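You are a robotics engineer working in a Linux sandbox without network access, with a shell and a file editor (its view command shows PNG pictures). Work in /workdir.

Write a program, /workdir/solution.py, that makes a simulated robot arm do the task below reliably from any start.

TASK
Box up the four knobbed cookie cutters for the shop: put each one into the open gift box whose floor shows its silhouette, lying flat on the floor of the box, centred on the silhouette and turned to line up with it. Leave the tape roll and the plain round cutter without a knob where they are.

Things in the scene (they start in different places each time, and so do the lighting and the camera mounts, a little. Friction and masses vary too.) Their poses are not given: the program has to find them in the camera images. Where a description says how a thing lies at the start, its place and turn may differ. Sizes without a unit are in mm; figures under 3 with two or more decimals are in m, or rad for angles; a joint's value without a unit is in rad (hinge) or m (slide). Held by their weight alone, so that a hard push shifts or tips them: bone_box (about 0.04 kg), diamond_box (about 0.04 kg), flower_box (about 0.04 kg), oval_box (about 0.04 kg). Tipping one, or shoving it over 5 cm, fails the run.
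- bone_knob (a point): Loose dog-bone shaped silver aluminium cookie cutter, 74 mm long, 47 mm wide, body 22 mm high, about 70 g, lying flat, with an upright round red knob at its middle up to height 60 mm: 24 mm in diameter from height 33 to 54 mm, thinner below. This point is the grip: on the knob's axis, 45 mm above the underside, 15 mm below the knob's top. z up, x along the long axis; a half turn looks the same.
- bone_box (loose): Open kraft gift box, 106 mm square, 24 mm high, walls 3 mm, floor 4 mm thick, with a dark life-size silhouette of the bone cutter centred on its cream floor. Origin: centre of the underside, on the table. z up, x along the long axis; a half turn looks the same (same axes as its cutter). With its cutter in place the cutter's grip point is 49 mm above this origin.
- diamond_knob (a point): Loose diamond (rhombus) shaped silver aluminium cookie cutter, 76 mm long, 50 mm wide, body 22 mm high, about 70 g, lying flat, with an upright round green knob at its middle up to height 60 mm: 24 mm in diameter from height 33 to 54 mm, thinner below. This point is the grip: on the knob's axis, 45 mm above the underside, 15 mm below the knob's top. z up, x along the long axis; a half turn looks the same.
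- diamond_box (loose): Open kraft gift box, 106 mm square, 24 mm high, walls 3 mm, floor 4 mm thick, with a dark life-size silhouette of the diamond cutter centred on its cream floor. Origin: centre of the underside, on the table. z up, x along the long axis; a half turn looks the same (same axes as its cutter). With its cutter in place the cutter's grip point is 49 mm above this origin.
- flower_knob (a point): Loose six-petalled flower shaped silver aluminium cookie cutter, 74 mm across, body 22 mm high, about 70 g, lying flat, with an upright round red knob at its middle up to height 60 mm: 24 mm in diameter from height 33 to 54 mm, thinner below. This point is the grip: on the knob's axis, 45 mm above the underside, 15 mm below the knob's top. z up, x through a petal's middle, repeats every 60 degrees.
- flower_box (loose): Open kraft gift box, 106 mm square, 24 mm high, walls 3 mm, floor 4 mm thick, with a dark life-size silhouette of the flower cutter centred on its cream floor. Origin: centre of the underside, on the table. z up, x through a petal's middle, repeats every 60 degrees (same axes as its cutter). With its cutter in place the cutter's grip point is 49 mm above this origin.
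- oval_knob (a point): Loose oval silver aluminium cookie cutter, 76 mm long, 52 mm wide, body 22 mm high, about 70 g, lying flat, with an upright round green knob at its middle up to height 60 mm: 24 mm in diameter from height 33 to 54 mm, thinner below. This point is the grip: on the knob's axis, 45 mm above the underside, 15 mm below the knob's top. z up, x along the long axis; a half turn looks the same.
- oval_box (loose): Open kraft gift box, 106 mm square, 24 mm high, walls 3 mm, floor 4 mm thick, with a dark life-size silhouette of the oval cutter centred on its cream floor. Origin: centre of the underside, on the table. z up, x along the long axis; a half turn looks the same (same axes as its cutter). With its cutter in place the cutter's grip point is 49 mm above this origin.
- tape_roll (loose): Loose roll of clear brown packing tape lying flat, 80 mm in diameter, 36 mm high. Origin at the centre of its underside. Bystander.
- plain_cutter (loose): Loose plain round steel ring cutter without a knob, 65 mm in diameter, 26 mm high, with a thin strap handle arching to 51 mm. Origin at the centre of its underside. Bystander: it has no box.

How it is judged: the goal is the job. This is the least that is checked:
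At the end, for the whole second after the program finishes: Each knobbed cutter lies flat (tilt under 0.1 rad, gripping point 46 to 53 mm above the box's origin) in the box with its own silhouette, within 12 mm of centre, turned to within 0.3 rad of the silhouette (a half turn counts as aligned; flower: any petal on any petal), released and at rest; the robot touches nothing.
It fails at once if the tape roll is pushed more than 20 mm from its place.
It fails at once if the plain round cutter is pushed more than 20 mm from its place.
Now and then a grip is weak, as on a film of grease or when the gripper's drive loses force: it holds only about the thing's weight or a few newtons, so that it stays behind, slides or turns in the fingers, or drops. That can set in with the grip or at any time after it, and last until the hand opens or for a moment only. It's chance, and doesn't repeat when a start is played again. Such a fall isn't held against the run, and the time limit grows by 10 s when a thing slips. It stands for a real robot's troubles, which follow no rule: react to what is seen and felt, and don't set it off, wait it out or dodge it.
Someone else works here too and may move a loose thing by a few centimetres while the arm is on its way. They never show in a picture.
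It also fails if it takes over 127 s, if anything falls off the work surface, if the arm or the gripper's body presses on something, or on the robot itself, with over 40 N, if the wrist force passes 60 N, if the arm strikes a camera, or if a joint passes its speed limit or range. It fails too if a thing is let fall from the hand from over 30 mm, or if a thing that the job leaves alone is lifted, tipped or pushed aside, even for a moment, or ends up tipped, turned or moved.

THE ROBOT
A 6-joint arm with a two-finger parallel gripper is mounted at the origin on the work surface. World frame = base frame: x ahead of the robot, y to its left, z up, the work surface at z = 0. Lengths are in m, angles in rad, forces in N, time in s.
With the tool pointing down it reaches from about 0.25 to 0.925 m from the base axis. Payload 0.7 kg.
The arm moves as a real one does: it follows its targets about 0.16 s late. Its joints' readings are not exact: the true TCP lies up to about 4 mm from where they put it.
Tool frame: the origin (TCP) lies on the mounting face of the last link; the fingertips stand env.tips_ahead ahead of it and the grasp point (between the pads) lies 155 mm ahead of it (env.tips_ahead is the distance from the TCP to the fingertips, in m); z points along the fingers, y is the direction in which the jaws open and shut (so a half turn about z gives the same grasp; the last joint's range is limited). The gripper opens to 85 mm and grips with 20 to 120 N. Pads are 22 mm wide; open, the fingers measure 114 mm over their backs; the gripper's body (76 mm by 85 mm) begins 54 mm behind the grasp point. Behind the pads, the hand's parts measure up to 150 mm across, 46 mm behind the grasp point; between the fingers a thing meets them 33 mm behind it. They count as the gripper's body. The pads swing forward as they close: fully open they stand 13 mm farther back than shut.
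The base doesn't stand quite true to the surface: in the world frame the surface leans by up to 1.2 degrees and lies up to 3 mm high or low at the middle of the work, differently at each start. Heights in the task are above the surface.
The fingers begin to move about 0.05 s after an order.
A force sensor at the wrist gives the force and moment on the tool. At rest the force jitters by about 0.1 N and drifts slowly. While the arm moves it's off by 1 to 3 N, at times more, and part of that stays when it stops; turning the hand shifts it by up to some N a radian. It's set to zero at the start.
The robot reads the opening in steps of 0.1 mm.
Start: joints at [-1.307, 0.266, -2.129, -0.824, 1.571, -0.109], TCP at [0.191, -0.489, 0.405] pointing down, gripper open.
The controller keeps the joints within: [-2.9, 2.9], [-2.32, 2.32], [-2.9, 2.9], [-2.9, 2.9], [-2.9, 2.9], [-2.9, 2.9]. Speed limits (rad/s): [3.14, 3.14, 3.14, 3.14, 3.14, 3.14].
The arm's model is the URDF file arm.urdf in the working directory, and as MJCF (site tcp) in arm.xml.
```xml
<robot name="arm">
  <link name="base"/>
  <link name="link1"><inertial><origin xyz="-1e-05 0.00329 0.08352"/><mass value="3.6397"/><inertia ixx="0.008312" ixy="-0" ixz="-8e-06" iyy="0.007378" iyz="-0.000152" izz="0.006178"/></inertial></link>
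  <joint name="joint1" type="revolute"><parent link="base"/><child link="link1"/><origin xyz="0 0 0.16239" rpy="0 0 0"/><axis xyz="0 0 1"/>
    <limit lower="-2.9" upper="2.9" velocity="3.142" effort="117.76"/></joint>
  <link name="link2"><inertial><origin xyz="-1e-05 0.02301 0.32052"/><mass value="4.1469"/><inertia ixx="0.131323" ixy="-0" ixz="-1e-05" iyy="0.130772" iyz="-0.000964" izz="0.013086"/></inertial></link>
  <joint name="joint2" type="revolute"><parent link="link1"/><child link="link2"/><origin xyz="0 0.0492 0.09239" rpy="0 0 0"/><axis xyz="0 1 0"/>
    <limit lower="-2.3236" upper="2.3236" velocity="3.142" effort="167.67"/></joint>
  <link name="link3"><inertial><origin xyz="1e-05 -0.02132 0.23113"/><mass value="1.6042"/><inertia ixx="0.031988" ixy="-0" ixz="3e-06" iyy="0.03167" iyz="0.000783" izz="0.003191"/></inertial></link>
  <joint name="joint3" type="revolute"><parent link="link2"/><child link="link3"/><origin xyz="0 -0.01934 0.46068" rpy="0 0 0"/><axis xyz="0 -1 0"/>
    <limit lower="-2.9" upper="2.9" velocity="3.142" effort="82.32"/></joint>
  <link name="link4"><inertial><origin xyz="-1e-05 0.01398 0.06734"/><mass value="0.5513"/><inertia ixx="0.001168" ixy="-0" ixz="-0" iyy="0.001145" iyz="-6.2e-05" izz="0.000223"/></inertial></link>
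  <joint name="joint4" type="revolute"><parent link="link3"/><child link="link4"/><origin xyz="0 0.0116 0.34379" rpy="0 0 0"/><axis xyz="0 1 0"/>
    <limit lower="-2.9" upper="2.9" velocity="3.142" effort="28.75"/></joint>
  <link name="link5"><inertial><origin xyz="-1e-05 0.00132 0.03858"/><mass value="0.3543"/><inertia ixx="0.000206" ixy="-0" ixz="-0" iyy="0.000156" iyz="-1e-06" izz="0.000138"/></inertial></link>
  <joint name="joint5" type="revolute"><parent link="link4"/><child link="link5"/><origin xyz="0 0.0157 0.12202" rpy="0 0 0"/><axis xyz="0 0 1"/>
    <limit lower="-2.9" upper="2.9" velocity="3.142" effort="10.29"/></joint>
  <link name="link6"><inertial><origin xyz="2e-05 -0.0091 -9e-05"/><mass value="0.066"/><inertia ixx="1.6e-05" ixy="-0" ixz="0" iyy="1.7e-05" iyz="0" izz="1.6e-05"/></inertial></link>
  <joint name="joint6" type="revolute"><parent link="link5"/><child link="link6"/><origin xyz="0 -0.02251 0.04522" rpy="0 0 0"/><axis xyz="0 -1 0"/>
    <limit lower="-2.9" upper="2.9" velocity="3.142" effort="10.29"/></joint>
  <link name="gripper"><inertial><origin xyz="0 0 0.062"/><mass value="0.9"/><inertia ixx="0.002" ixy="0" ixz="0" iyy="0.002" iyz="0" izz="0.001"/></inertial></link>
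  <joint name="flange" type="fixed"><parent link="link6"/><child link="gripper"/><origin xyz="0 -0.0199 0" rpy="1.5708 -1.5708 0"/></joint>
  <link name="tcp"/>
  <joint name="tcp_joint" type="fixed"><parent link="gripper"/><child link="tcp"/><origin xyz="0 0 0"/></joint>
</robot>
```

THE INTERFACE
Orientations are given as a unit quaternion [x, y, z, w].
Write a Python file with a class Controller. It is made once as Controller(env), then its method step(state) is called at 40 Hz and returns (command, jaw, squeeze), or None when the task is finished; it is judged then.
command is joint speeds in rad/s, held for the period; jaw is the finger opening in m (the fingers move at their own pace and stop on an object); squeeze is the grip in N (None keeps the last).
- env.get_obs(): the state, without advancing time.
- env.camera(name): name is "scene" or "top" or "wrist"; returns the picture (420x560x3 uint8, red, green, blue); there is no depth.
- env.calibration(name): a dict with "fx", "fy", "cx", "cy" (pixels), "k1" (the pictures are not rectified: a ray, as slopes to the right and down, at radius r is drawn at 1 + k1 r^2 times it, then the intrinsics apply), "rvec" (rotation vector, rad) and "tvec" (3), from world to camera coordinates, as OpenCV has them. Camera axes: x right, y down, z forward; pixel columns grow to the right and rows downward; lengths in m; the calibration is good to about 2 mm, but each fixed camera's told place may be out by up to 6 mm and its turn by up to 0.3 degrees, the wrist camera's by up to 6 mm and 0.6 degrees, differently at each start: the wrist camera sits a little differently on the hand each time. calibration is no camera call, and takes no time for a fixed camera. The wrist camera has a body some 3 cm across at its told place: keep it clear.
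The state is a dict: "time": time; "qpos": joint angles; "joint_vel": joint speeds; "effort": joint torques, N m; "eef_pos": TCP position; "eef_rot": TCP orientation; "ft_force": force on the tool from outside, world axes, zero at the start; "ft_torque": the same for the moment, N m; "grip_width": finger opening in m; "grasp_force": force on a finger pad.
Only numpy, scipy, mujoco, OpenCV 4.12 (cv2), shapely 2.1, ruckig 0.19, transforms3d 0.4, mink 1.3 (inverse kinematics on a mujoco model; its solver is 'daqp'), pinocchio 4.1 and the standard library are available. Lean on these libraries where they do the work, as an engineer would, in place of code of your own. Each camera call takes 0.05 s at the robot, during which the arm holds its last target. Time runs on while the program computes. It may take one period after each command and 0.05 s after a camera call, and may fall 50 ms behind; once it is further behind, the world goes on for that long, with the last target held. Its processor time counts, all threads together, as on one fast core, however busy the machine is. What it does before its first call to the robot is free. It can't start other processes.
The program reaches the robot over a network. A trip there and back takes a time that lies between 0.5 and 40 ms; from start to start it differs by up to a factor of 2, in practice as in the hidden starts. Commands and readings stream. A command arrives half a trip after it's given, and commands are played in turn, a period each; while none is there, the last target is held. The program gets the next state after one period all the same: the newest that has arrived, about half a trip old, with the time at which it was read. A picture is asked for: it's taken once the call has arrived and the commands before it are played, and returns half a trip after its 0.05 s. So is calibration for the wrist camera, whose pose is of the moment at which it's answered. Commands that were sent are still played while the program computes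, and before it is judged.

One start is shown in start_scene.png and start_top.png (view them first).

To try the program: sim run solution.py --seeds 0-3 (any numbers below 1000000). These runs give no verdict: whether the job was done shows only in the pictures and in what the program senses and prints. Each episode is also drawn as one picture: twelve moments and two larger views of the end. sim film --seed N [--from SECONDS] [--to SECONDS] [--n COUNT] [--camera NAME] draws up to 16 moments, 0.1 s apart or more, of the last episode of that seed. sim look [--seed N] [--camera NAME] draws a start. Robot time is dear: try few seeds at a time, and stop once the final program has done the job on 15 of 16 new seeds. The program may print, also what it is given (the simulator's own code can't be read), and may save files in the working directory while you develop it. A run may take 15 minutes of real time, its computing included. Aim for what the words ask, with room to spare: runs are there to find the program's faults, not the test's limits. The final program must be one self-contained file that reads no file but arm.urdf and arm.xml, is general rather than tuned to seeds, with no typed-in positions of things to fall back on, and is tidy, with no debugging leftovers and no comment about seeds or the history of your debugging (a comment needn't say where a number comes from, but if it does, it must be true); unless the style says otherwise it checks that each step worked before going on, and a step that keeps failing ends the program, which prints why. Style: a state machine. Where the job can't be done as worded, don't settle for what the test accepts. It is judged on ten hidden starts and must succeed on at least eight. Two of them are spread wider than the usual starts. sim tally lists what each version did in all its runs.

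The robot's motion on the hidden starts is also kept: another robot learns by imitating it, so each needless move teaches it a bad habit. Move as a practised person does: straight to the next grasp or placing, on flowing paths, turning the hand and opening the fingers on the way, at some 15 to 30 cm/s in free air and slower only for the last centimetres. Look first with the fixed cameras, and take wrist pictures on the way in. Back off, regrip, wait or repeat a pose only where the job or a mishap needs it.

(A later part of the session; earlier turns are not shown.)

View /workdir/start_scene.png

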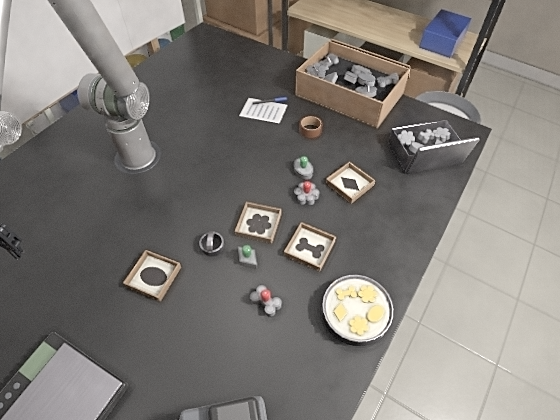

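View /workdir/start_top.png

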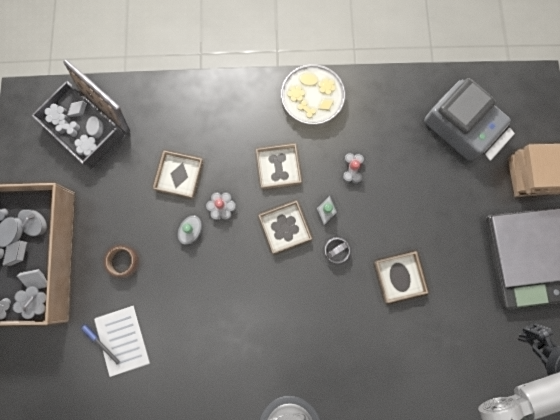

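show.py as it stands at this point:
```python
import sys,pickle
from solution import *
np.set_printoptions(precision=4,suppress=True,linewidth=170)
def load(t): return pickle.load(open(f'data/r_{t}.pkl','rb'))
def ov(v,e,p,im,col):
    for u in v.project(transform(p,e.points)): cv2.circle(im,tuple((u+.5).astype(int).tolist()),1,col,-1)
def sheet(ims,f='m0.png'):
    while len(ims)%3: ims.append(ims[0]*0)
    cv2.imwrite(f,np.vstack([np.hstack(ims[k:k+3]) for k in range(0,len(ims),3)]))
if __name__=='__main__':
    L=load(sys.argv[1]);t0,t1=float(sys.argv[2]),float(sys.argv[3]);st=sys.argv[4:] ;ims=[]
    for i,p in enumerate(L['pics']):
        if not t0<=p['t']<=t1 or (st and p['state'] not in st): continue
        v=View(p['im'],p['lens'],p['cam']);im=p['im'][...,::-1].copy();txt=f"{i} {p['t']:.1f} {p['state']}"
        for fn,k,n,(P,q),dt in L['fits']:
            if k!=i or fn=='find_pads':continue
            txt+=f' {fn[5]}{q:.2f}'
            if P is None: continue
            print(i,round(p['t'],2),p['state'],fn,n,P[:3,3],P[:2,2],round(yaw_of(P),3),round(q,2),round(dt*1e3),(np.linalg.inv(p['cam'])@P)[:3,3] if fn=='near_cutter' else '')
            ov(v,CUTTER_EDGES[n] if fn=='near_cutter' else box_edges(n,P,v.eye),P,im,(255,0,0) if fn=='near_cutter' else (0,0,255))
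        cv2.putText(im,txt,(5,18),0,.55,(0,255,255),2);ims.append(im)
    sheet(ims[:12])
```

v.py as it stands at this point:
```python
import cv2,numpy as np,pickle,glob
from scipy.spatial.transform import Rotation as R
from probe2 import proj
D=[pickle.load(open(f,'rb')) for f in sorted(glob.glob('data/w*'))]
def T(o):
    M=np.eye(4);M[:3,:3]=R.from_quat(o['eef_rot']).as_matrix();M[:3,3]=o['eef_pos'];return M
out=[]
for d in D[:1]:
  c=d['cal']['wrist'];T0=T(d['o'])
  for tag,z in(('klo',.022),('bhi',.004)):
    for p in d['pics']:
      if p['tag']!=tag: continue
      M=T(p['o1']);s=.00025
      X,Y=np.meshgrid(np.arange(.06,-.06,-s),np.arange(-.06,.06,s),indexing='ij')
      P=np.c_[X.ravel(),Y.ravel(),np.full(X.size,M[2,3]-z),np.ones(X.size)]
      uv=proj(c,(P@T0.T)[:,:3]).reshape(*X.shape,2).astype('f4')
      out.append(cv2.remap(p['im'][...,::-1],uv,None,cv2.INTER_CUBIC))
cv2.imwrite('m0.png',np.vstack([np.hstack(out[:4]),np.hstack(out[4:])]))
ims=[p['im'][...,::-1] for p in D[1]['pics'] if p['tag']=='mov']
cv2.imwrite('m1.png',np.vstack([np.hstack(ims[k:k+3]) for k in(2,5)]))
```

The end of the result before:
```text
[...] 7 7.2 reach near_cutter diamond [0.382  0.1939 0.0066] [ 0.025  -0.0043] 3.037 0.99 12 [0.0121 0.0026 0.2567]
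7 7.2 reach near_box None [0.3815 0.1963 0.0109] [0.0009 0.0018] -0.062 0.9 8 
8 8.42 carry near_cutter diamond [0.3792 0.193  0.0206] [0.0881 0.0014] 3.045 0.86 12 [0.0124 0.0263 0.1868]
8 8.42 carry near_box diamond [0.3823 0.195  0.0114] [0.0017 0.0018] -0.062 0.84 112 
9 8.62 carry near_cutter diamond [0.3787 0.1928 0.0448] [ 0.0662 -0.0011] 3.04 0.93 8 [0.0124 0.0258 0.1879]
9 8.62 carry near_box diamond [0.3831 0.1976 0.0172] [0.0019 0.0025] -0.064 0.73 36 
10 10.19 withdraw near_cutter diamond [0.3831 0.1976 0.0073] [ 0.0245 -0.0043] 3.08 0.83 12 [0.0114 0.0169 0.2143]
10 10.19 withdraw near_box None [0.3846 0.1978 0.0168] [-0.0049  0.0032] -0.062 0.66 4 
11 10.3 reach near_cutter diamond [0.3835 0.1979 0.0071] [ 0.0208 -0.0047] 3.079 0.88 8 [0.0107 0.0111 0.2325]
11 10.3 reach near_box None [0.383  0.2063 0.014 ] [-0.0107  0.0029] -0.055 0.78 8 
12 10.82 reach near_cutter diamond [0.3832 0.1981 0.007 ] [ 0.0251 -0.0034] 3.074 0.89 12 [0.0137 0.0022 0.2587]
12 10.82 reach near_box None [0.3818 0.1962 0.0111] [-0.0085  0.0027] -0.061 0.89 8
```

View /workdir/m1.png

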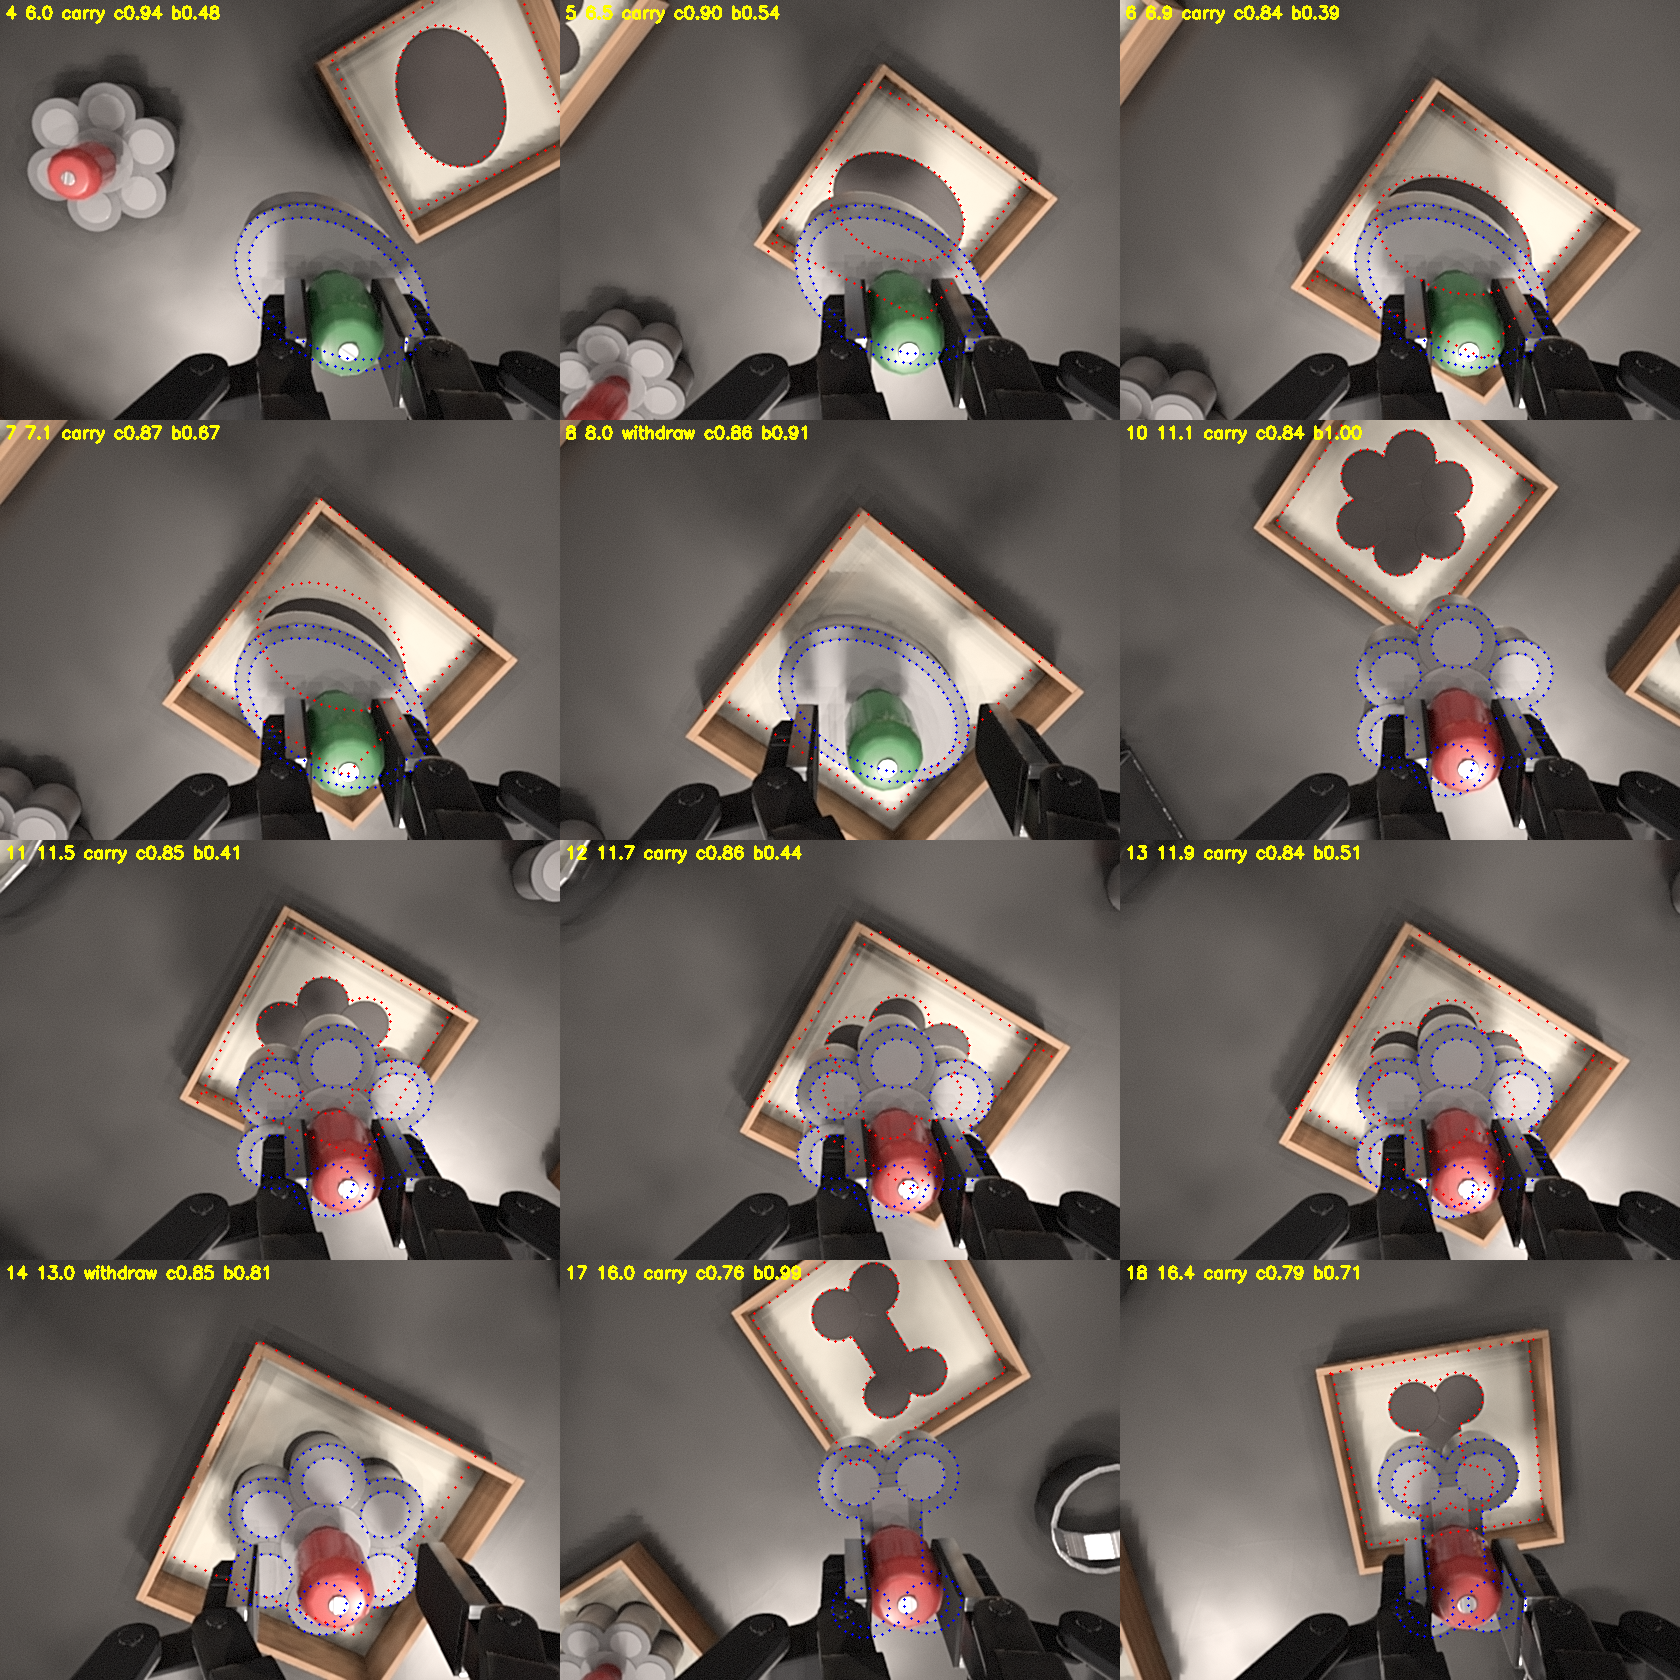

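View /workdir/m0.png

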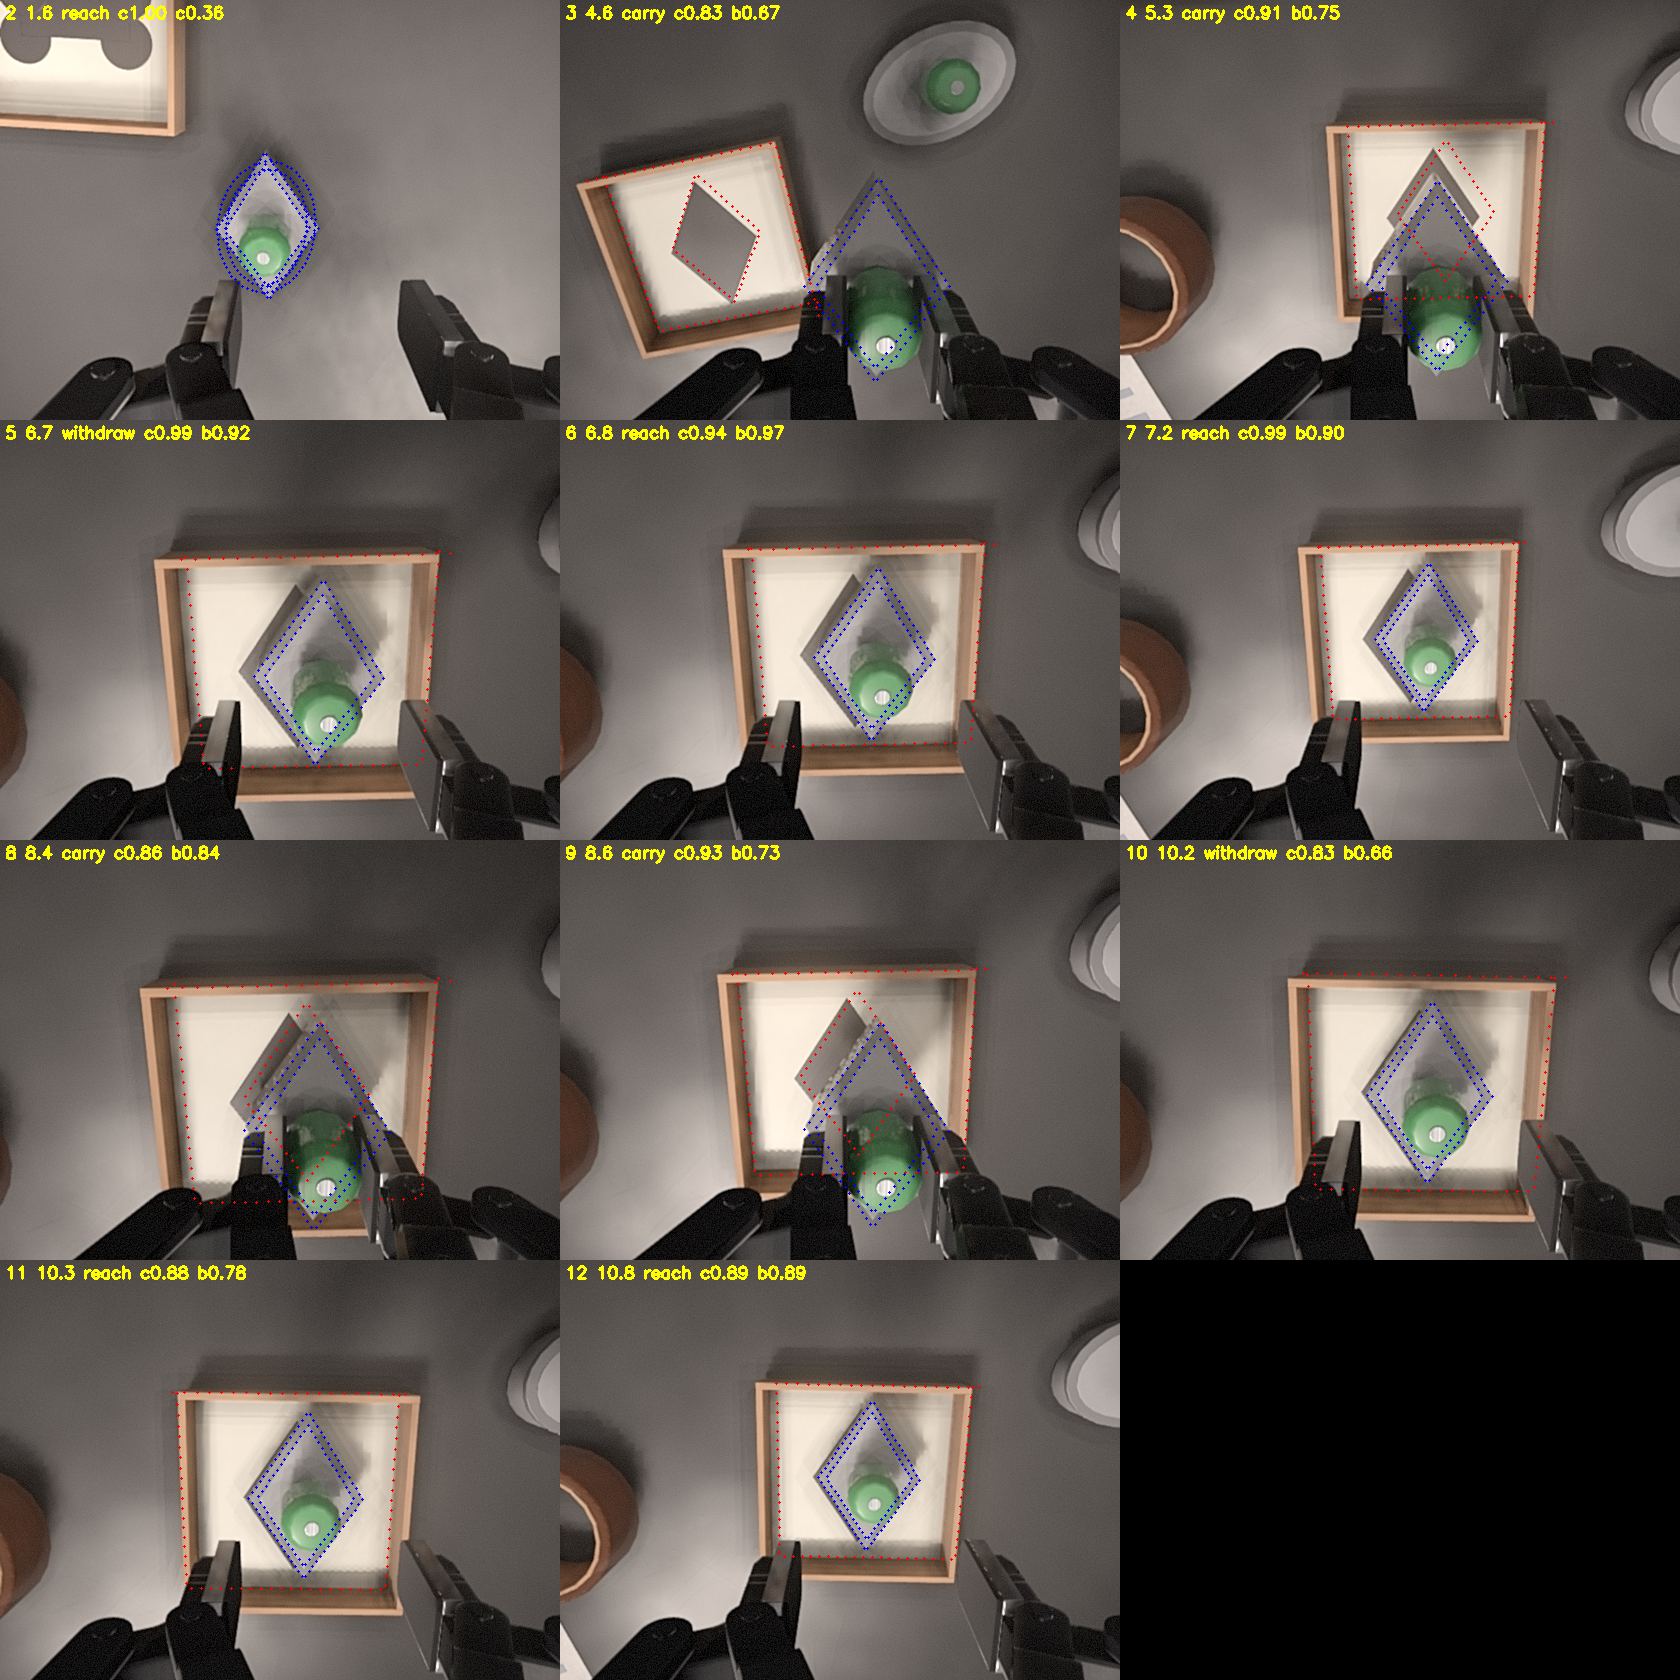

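```bash
cd /workdir; cat > v.py <<'E'
from show import *
ims=[]
for t,I in(('9751',(1,6,14,18,22)),('d8da',(1,3,8,10))):
    L=load(t)
    for i in I:
        im=cv2.GaussianBlur(L['pics'][i]['im'].astype('f4'),(0,0),.7);r,g,b=cv2.split(im)
        ims.append((600*(r-b)/(r+b+20)+30).clip(0,255).astype('u1'))
sheet(ims)
L=load('9751')
for l in L['log'][100:330:2]: print(round(l['st']['time'],2),l['state'],l['cmd'],l['hand'][:3,3],l['st']['grip_width'],round(l['st']['grasp_force'],1),l['st']['ft_force'].round(1))
E
python3 v.py
```

View /workdir/m0.png

```text
2.77 reach [ 0.3651  0.1191 -0.6192  0.      0.125 ] [0.3508 0.0661 0.1245] 0.052038 0.0 [ 0.6  1.1 -2.2]
2.83 reach [ 0.3689  0.1325 -0.6067  0.      0.125 ] [0.3546 0.0794 0.1245] 0.052038 0.0 [-0.9  0.9  0.3]
2.88 reach [ 0.3727  0.1458 -0.5942  0.      0.125 ] [0.3584 0.0927 0.1244] 0.052038 0.0 [ 0.  -0.8 -0.1]
2.92 reach [ 0.3764  0.1592 -0.5817  0.      0.125 ] [0.3622 0.106  0.1244] 0.052038 0.0 [ 1.2 -0.3 -0.4]
2.98 reach [ 0.3802  0.1725 -0.5692  0.      0.125 ] [0.366  0.1194 0.1245] 0.052038 0.0 [ 0.1 -0.1 -0.1]
3.02 reach [ 0.3839  0.1859 -0.5567  0.      0.125 ] [0.37   0.1327 0.1249] 0.052038 0.0 [-0.8 -1.8  2.1]
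3.08 reach [ 0.3877  0.1992 -0.5442  0.      0.125 ] [0.374  0.1461 0.1256] 0.052038 0.0 [-0.6  1.8  1. ]
3.12 reach [ 0.3914  0.2125 -0.5318  0.      0.125 ] [0.3781 0.1595 0.1266] 0.052038 0.0 [-0.6  0.1 -0.5]
3.17 reach [ 0.3952  0.2258 -0.5193  0.      0.125 ] [0.3821 0.1729 0.1272] 0.052038 0.0 [-1.2 -0.3 -1. ]
3.23 reach [ 0.3989  0.2391 -0.5069  0.      0.125 ] [0.3859 0.1863 0.1274] 0.052038 0.0 [-0.8 -1.8  0.6]
3.27 reach [ 0.4027  0.2523 -0.4944  0.      0.125 ] [0.3897 0.1996 0.1276] 0.052038 0.0 [-0.1 -0.2  1. ]
3.33 reach [ 0.4064  0.2656 -0.482   0.      0.125 ] [0.3935 0.2129 0.1276] 0.052038 0.0 [ 1.  -1.8 -0.8]
3.38 reach [ 0.4102  0.2788 -0.4696  0.      0.125 ] [0.3973 0.2262 0.1277] 0.052038 0.0 [-1.4 -0.9 -0.8]
3.42 reach [ 0.4139  0.292  -0.4572  0.      0.125 ] [0.4011 0.2395 0.1277] 0.052038 0.0 [-1.7 -0.2  0.9]
3.48 reach [ 0.4176  0.3052 -0.4448  0.      0.125 ] [0.4049 0.2527 0.1278] 0.052038 0.0 [-0.7  0.3 -1.1]
3.52 reach [ 0.4213  0.3183 -0.4324  0.      0.125 ] [0.4086 0.266  0.1278] 0.052038 0.0 [ 0.3  0.1 -1.2]
3.58 reach [ 0.4251  0.3314 -0.4201  0.      0.125 ] [0.4124 0.2792 0.1279] 0.052038 0.0 [-0.1 -0.7 -0.4]
3.62 reach [ 0.4288  0.3444 -0.4078  0.      0.125 ] [0.4162 0.2924 0.1279] 0.052038 0.0 [-1.6 -0.6 -2.2]
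3.67 reach [ 0.4325  0.3573 -0.3955  0.      0.125 ] [0.4199 0.3056 0.128 ] 0.052038 0.0 [-2.1 -0.9 -0.2]
3.73 reach [ 0.4362  0.3698 -0.3832  0.      0.125 ] [0.4237 0.3187 0.128 ] 0.052038 0.0 [-2.2 -0.2  0.1]
3.77 reach [ 0.4399  0.3812 -0.3709  0.      0.1247] [0.4274 0.3317 0.128 ] 0.052038 0.0 [-0.3 -1.   0.7]
3.83 reach [ 0.4436  0.3909 -0.3586  0.      0.1227] [0.4311 0.3447 0.1281] 0.052038 0.0 [ 1.  -0.2  0.2]
3.94 reach [ 0.4471  0.3985 -0.3469  0.      0.1176] [0.4398 0.3727 0.1278] 0.052038 0.0 [-0.8  2.  -1.5]
3.99 reach [ 0.4499  0.4042 -0.3382  0.      0.1105] [0.4424 0.381  0.127 ] 0.052038 0.0 [-0.9  1.9  1. ]
4.04 reach [ 0.4513  0.4079 -0.3327  0.      0.1031] [0.4444 0.3868 0.1258] 0.052038 0.0 [-1.2 -0.2  1.1]
4.16 reach [ 0.4509  0.4096 -0.3285  0.      0.0959] [0.4498 0.3993 0.1166] 0.052038 0.0 [-0.  -1.4 -0.5]
4.21 reach [ 0.4496  0.4101 -0.3248  0.      0.0885] [0.4506 0.4023 0.1109] 0.052038 0.0 [ 0.5  0.  -0.2]
4.26 reach [ 0.448   0.41   -0.3212  0.      0.081 ] [0.4512 0.4047 0.1063] 0.052038 0.0 [-0.2 -0.9  0.7]
4.31 reach [ 0.4468  0.4098 -0.3175  0.      0.0735] [0.4515 0.4068 0.1014] 0.052038 0.0 [-0.4  0.3 -0.1]
4.36 reach [ 0.4466  0.4097 -0.3143  0.      0.066 ] [0.4512 0.4084 0.0955] 0.052038 0.0 [-1.  -0.1 -0.9]
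4.41 reach [ 0.4467  0.4095 -0.3134  0.      0.0594] [0.4511 0.4098 0.0891] 0.052038 0.0 [-1.9  1.3  0. ]
4.46 reach [ 0.4467  0.4095 -0.3134  0.      0.0552] [0.4511 0.4109 0.0826] 0.052038 0.0 [ 0.4  0.8 -0.5]
4.51 reach [ 0.4467  0.4095 -0.3134  0.      0.0539] [0.4509 0.4113 0.0754] 0.052038 0.0 [-0.4  0.2 -0.6]
4.56 reach [ 0.4467  0.4095 -0.3134  0.      0.0538] [0.4504 0.4111 0.0685] 0.052038 0.0 [-0.1  1.3 -1.5]
4.61 reach [ 0.4467  0.4095 -0.3134  0.      0.0538] [0.4497 0.4107 0.0626] 0.052038 0.0 [-0.6  0.4 -0.7]
4.66 reach [ 0.4467  0.4095 -0.3134  0.      0.0538] [0.449  0.4103 0.0585] 0.052038 0.0 [-0.5 -0.6 -1.2]
4.71 grip [ 0.4467  0.4095 -0.3134  0.      0.0538] [0.4484 0.41   0.0563] 0.052038 0.0 [-0.9 -0.4 -0.1]
4.76 grip [ 0.4467  0.4095 -0.3134  0.      0.0538] [0.4482 0.4101 0.0556] 0.04851 0.0 [-0.7 -0.3 -0.6]
4.81 grip [ 0.4467  0.4095 -0.3134  0.      0.0538] [0.4481 0.4101 0.0554] 0.041202 0.0 [-0.9 -0.2 -0.4]
4.86 grip [ 0.4467  0.4095 -0.3134  0.      0.0538] [0.448  0.4102 0.0554] 0.033768 0.0 [-0.7 -0.2 -0.4]
4.91 grip [ 0.4467  0.4095 -0.3134  0.      0.0538] [0.4478 0.4102 0.0554] 0.026208 0.0 [-0.6 -0.1 -0.3]
4.96 carry [ 0.4467  0.4095 -0.3134  0.      0.0538] [0.4479 0.4103 0.0555] 0.02205 41.0 [-0.6 -0.1  3.1]
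5.01 carry [ 0.4467  0.4095 -0.3134  0.      0.0548] [0.4479 0.4103 0.0555] 0.02205 40.5 [-1.1 -0.3  1.1]
5.06 carry [ 0.4467  0.4095 -0.3134  0.      0.0583] [0.4479 0.4103 0.0555] 0.02205 40.6 [-1.2 -0.4  1.6]
5.11 carry [ 0.4467  0.4095 -0.3134  0.      0.0652] [0.4479 0.4103 0.0555] 0.02205 40.6 [-0.9 -0.1  1.7]
5.16 carry [ 0.4467  0.4095 -0.3134  0.      0.0745] [0.4479 0.4103 0.0555] 0.02205 40.7 [-0.5  0.3  3. ]
5.21 carry [ 0.4467  0.4095 -0.3134  0.      0.0845] [0.4471 0.4097 0.0557] 0.02205 40.3 [-0.5 -0.7 -1.8]
5.26 carry [ 0.4467  0.4095 -0.3135  0.      0.0945] [0.4456 0.4086 0.0581] 0.02205 40.3 [-0.8 -1.2 -2.1]
5.31 carry [ 0.4467  0.4091 -0.3152  0.      0.1045] [0.4452 0.4083 0.0644] 0.02205 40.3 [ 0.1 -1.1 -2.8]
5.36 carry [ 0.4466  0.4076 -0.3216  0.      0.1145] [0.4451 0.4082 0.0729] 0.02205 40.3 [-0.6  0.3 -0.5]
5.41 carry [ 0.4466  0.4043 -0.3357  0.      0.124 ] [0.4446 0.4079 0.0822] 0.02205 40.3 [-1.6  1.1 -2.1]
5.46 carry [ 0.4466  0.3989 -0.3597  0.      0.1314] [0.444  0.4074 0.0917] 0.02205 40.3 [-1.7 -0.1 -0.4]
5.51 carry [ 0.4466  0.3916 -0.3937  0.      0.1355] [0.4432 0.4068 0.1014] 0.02205 40.3 [-1.4 -1.3 -0.2]
5.56 carry [ 0.4466  0.3823 -0.4377  0.      0.1367] [0.4429 0.4062 0.1115] 0.02205 40.3 [-1.2  0.5  0.8]
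5.61 carry [ 0.4466  0.3709 -0.4917  0.      0.1368] [0.4436 0.4044 0.1212] 0.02205 40.3 [-0.6  1.8  0.8]
5.66 carry [ 0.4465  0.358  -0.5552  0.      0.1368] [0.444  0.3997 0.1282] 0.02205 40.3 [-0.1  1.5  1.2]
5.71 carry [ 0.4465  0.3443 -0.6256  0.      0.1368] [0.4439 0.3922 0.1321] 0.02205 40.3 [ 0.3 -0.7  2.1]
5.76 carry [ 0.4465  0.3305 -0.6997  0.      0.1368] [0.4432 0.3821 0.1333] 0.02205 40.3 [-0.8 -0.8 -0. ]
5.81 carry [ 0.4465  0.3172 -0.7745  0.      0.1368] [0.4429 0.3706 0.1337] 0.02205 40.3 [ 0.3 -0.1  0.5]
5.86 carry [ 0.4465  0.3047 -0.8493  0.      0.1368] [0.443  0.358  0.1339] 0.02205 40.3 [-0.6 -1.1 -0.5]
5.91 carry [ 0.4465  0.292  -0.9219  0.      0.1368] [0.4431 0.3448 0.134 ] 0.02205 40.3 [ 0.5 -1.   0.1]
5.96 carry [ 0.4464  0.279  -0.9892  0.      0.1368] [0.4432 0.3317 0.134 ] 0.02205 40.3 [1.  0.2 0.6]
6.08 carry [ 0.4464  0.2664 -1.0481  0.      0.1368] [0.4434 0.3019 0.1341] 0.02205 40.3 [-0.5  0.5 -0.1]
6.12 carry [ 0.4465  0.2549 -1.0972  0.      0.1365] [0.4434 0.2923 0.1342] 0.02205 40.3 [-0.8 -0.2 -0.5]
6.17 carry [ 0.4465  0.2451 -1.1362  0.      0.1345] [0.4436 0.2848 0.1343] 0.02205 40.3 [-1.4  0.2  1.4]
6.22 carry [ 0.4465  0.2374 -1.1653  0.      0.1294] [0.4437 0.2763 0.1343] 0.02205 40.3 [-1.7 -1.2  0.1]
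6.28 carry [ 0.4465  0.2317 -1.1846  0.      0.1223] [0.4437 0.2667 0.134 ] 0.02205 40.3 [-2.  -0.  -0.1]
6.33 carry [ 0.4465  0.228  -1.1965  0.      0.1148] [0.444  0.2573 0.1329] 0.02205 40.3 [-1.5 -0.9  0.8]
6.38 carry [ 0.4465  0.2261 -1.2035  0.      0.1073] [0.4446 0.2489 0.1314] 0.02205 40.3 [ 0.3 -0.8 -0.3]
6.42 carry [ 0.4465  0.2256 -1.2059  0.      0.0998] [0.4453 0.2421 0.1281] 0.02205 40.3 [-1.4 -0.5 -0.5]
6.47 carry [ 0.4465  0.2256 -1.2059  0.      0.0924] [0.4455 0.2369 0.1224] 0.02205 40.3 [-0.9 -0.6  0.1]
6.59 carry [ 0.4461  0.2258 -1.2037  0.      0.0858] [0.445  0.2306 0.1061] 0.02205 40.3 [-0.6 -0.9 -2.2]
6.64 carry [ 0.4452  0.2261 -1.1962  0.      0.0819] [0.4446 0.2296 0.1009] 0.02205 40.3 [-0.1 -0.3 -0.9]
6.69 carry [ 0.4442  0.2264 -1.1805  0.      0.0813] [0.4448 0.2295 0.0968] 0.02205 40.3 [1.7 0.2 0. ]
6.74 carry [ 0.4432  0.2267 -1.1576  0.      0.0834] [0.4448 0.2294 0.0922] 0.02205 40.3 [-0.3 -0.1 -0.2]
6.79 carry [ 0.4422  0.2269 -1.1304  0.      0.0865] [0.4441 0.2292 0.0878] 0.02205 40.3 [-0.4 -0.3 -1.5]
6.96 carry [ 0.4413  0.2272 -1.1019  0.      0.0887] [0.4421 0.2284 0.0842] 0.02205 40.3 [-0.6 -0.1 -0.3]
7.01 carry [ 0.4404  0.2274 -1.0751  0.      0.0888] [0.4419 0.2283 0.0841] 0.02205 40.3 [-0.4 -0.1 -0.7]
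7.12 carry [ 0.4399  0.2272 -1.0531  0.      0.0862] [0.4416 0.2282 0.0864] 0.02205 40.3 [-0.6  0.7  0.5]
7.17 carry [ 0.4397  0.2268 -1.0391  0.      0.0804] [0.4413 0.2281 0.0873] 0.02205 40.3 [-0.5  0.6 -0.1]
7.22 carry [ 0.4396  0.2264 -1.035   0.      0.0731] [0.4409 0.228  0.0875] 0.02205 40.3 [ 0.2  0.6 -0.6]
7.28 carry [ 0.4394  0.2259 -1.0407  0.      0.0656] [0.4405 0.2278 0.0872] 0.02205 40.3 [-0.4 -0.3 -0.7]
7.33 touch_down [ 0.4393  0.2255 -1.0543  0.      0.0585] [0.441  0.228  0.0856] 0.02205 40.3 [0.4 0.3 0.5]
7.38 touch_down [ 0.4391  0.225  -1.0727  0.      0.0531] [0.4412 0.228  0.081 ] 0.02205 40.3 [0.3 0.5 0.2]
7.42 touch_down [ 0.439   0.2246 -1.0929  0.      0.051 ] [0.4409 0.2275 0.0745] 0.02205 40.3 [-1.1  1.  -0.1]
7.47 touch_down [ 0.4388  0.2241 -1.1116  0.      0.0513] [0.4405 0.2269 0.0675] 0.02205 40.3 [-0.6  0.9 -0.6]
7.53 touch_down [ 0.4387  0.2237 -1.1257  0.      0.0525] [0.4399 0.2263 0.0612] 0.02205 40.3 [ 0.1  0.8 -1.4]
7.58 touch_down [ 0.4386  0.2233 -1.133   0.      0.0528] [0.44   0.2259 0.0575] 0.02205 43.9 [-10.4  -2.6  34.4]
7.62 release [ 0.4384  0.2229 -1.1352  0.      0.0523] [0.4414 0.2261 0.0576] 0.02205 43.7 [-6.6 -0.4 28.2]
7.67 release [ 0.4384  0.2229 -1.1353  0.      0.0525] [0.4413 0.2257 0.057 ] 0.025704 0.0 [-1.4  0.1 -1.1]
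7.72 release [ 0.4384  0.2229 -1.1353  0.      0.0545] [0.4404 0.2249 0.0559] 0.032886 0.0 [-0.7  0.7 -0.6]
7.78 withdraw [ 0.4384  0.2229 -1.1353  0.      0.0586] [0.4397 0.2242 0.055 ] 0.04032 0.0 [-0.3  0.5 -0.4]
7.83 withdraw [ 0.4384  0.2229 -1.1353  0.      0.0659] [0.4394 0.2238 0.0547] 0.047754 0.0 [-0.1  0.3  0. ]
7.88 withdraw [ 0.4384  0.2229 -1.1353  0.      0.0753] [0.4388 0.2235 0.0543] 0.051786 0.0 [ 0.2  0.7 -0.2]
7.92 withdraw [ 0.4384  0.2229 -1.1353  0.      0.0853] [0.4377 0.2229 0.0552] 0.052038 0.0 [-0.4  1.  -1. ]
7.97 withdraw [ 0.4384  0.2229 -1.1353  0.      0.0952] [0.4371 0.2226 0.0593] 0.052038 0.0 [-0.8 -0.1 -1.4]
8.09 reach [ 0.4385  0.223  -1.1352  0.      0.1052] [0.4367 0.2224 0.0771] 0.052038 0.0 [-0.6  0.7  1.3]
8.14 reach [ 0.4391  0.2239 -1.1343  0.      0.1144] [0.4366 0.2223 0.0834] 0.052038 0.0 [-0.9 -0.1  0.3]
8.19 reach [ 0.4408  0.2262 -1.132   0.      0.121 ] [0.4354 0.2219 0.0886] 0.052038 0.0 [-0.7  0.8 -0.5]
8.24 reach [ 0.444   0.2306 -1.1273  0.      0.1242] [0.4346 0.2216 0.0951] 0.052038 0.0 [-0.5  0.  -0.4]
8.29 reach [ 0.4491  0.2369 -1.1193  0.      0.125 ] [0.4353 0.2218 0.1029] 0.052038 0.0 [ 0.3 -0.3 -0.5]
8.34 reach [ 0.4556  0.2452 -1.1105  0.      0.125 ] [0.4376 0.2227 0.1105] 0.052038 0.0 [-1.1 -1.6  1.8]
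8.39 reach [ 0.4629  0.2553 -1.1016  0.      0.125 ] [0.4409 0.225  0.1162] 0.052038 0.0 [-0.7 -0.9  1.7]
8.44 reach [ 0.4702  0.2664 -1.0928  0.      0.125 ] [0.4453 0.2294 0.1196] 0.052038 0.0 [-1.6 -1.4  0.6]
8.49 reach [ 0.4775  0.2778 -1.084   0.      0.125 ] [0.4507 0.2357 0.1219] 0.052038 0.0 [-1.4 -0.   1.3]
8.54 reach [ 0.4848  0.2892 -1.0751  0.      0.125 ] [0.4574 0.2439 0.1241] 0.052038 0.0 [-0.5 -0.4 -0.2]
8.59 reach [ 0.4921  0.3005 -1.0663  0.      0.125 ] [0.4646 0.2536 0.1253] 0.052038 0.0 [-0.3 -0.5 -1. ]
8.64 reach [ 0.4993  0.3118 -1.0576  0.      0.125 ] [0.4718 0.264  0.1257] 0.052038 0.0 [-0.3 -2.6 -0.4]
8.69 reach [ 0.5065  0.323  -1.0488  0.      0.125 ] [0.479  0.2749 0.1257] 0.052038 0.0 [-0.6 -0.7 -0.3]
8.74 reach [ 0.5137  0.334  -1.0401  0.      0.125 ] [0.4863 0.286  0.1257] 0.052038 0.0 [1.2 0.2 0.5]
8.79 reach [ 0.5208  0.3448 -1.0314  0.      0.125 ] [0.4936 0.2971 0.1256] 0.052038 0.0 [ 1.2  0.3 -0.4]
8.84 reach [ 0.5279  0.3548 -1.0227  0.      0.124 ] [0.5009 0.3083 0.1256] 0.052038 0.0 [-1.2  0.4 -1.2]
8.89 reach [ 0.5349  0.3632 -1.014   0.      0.1205] [0.5081 0.3193 0.1256] 0.052038 0.0 [-0.9 -1.4 -0.3]
8.94 reach [ 0.541   0.3697 -1.0053  0.      0.1142] [0.5154 0.3301 0.1255] 0.052038 0.0 [-2.4 -0.7 -0.4]
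8.99 reach [ 0.5454  0.3742 -0.9967  0.      0.1068] [0.5227 0.3405 0.1249] 0.052038 0.0 [-0.8 -1.1  2.1]
```

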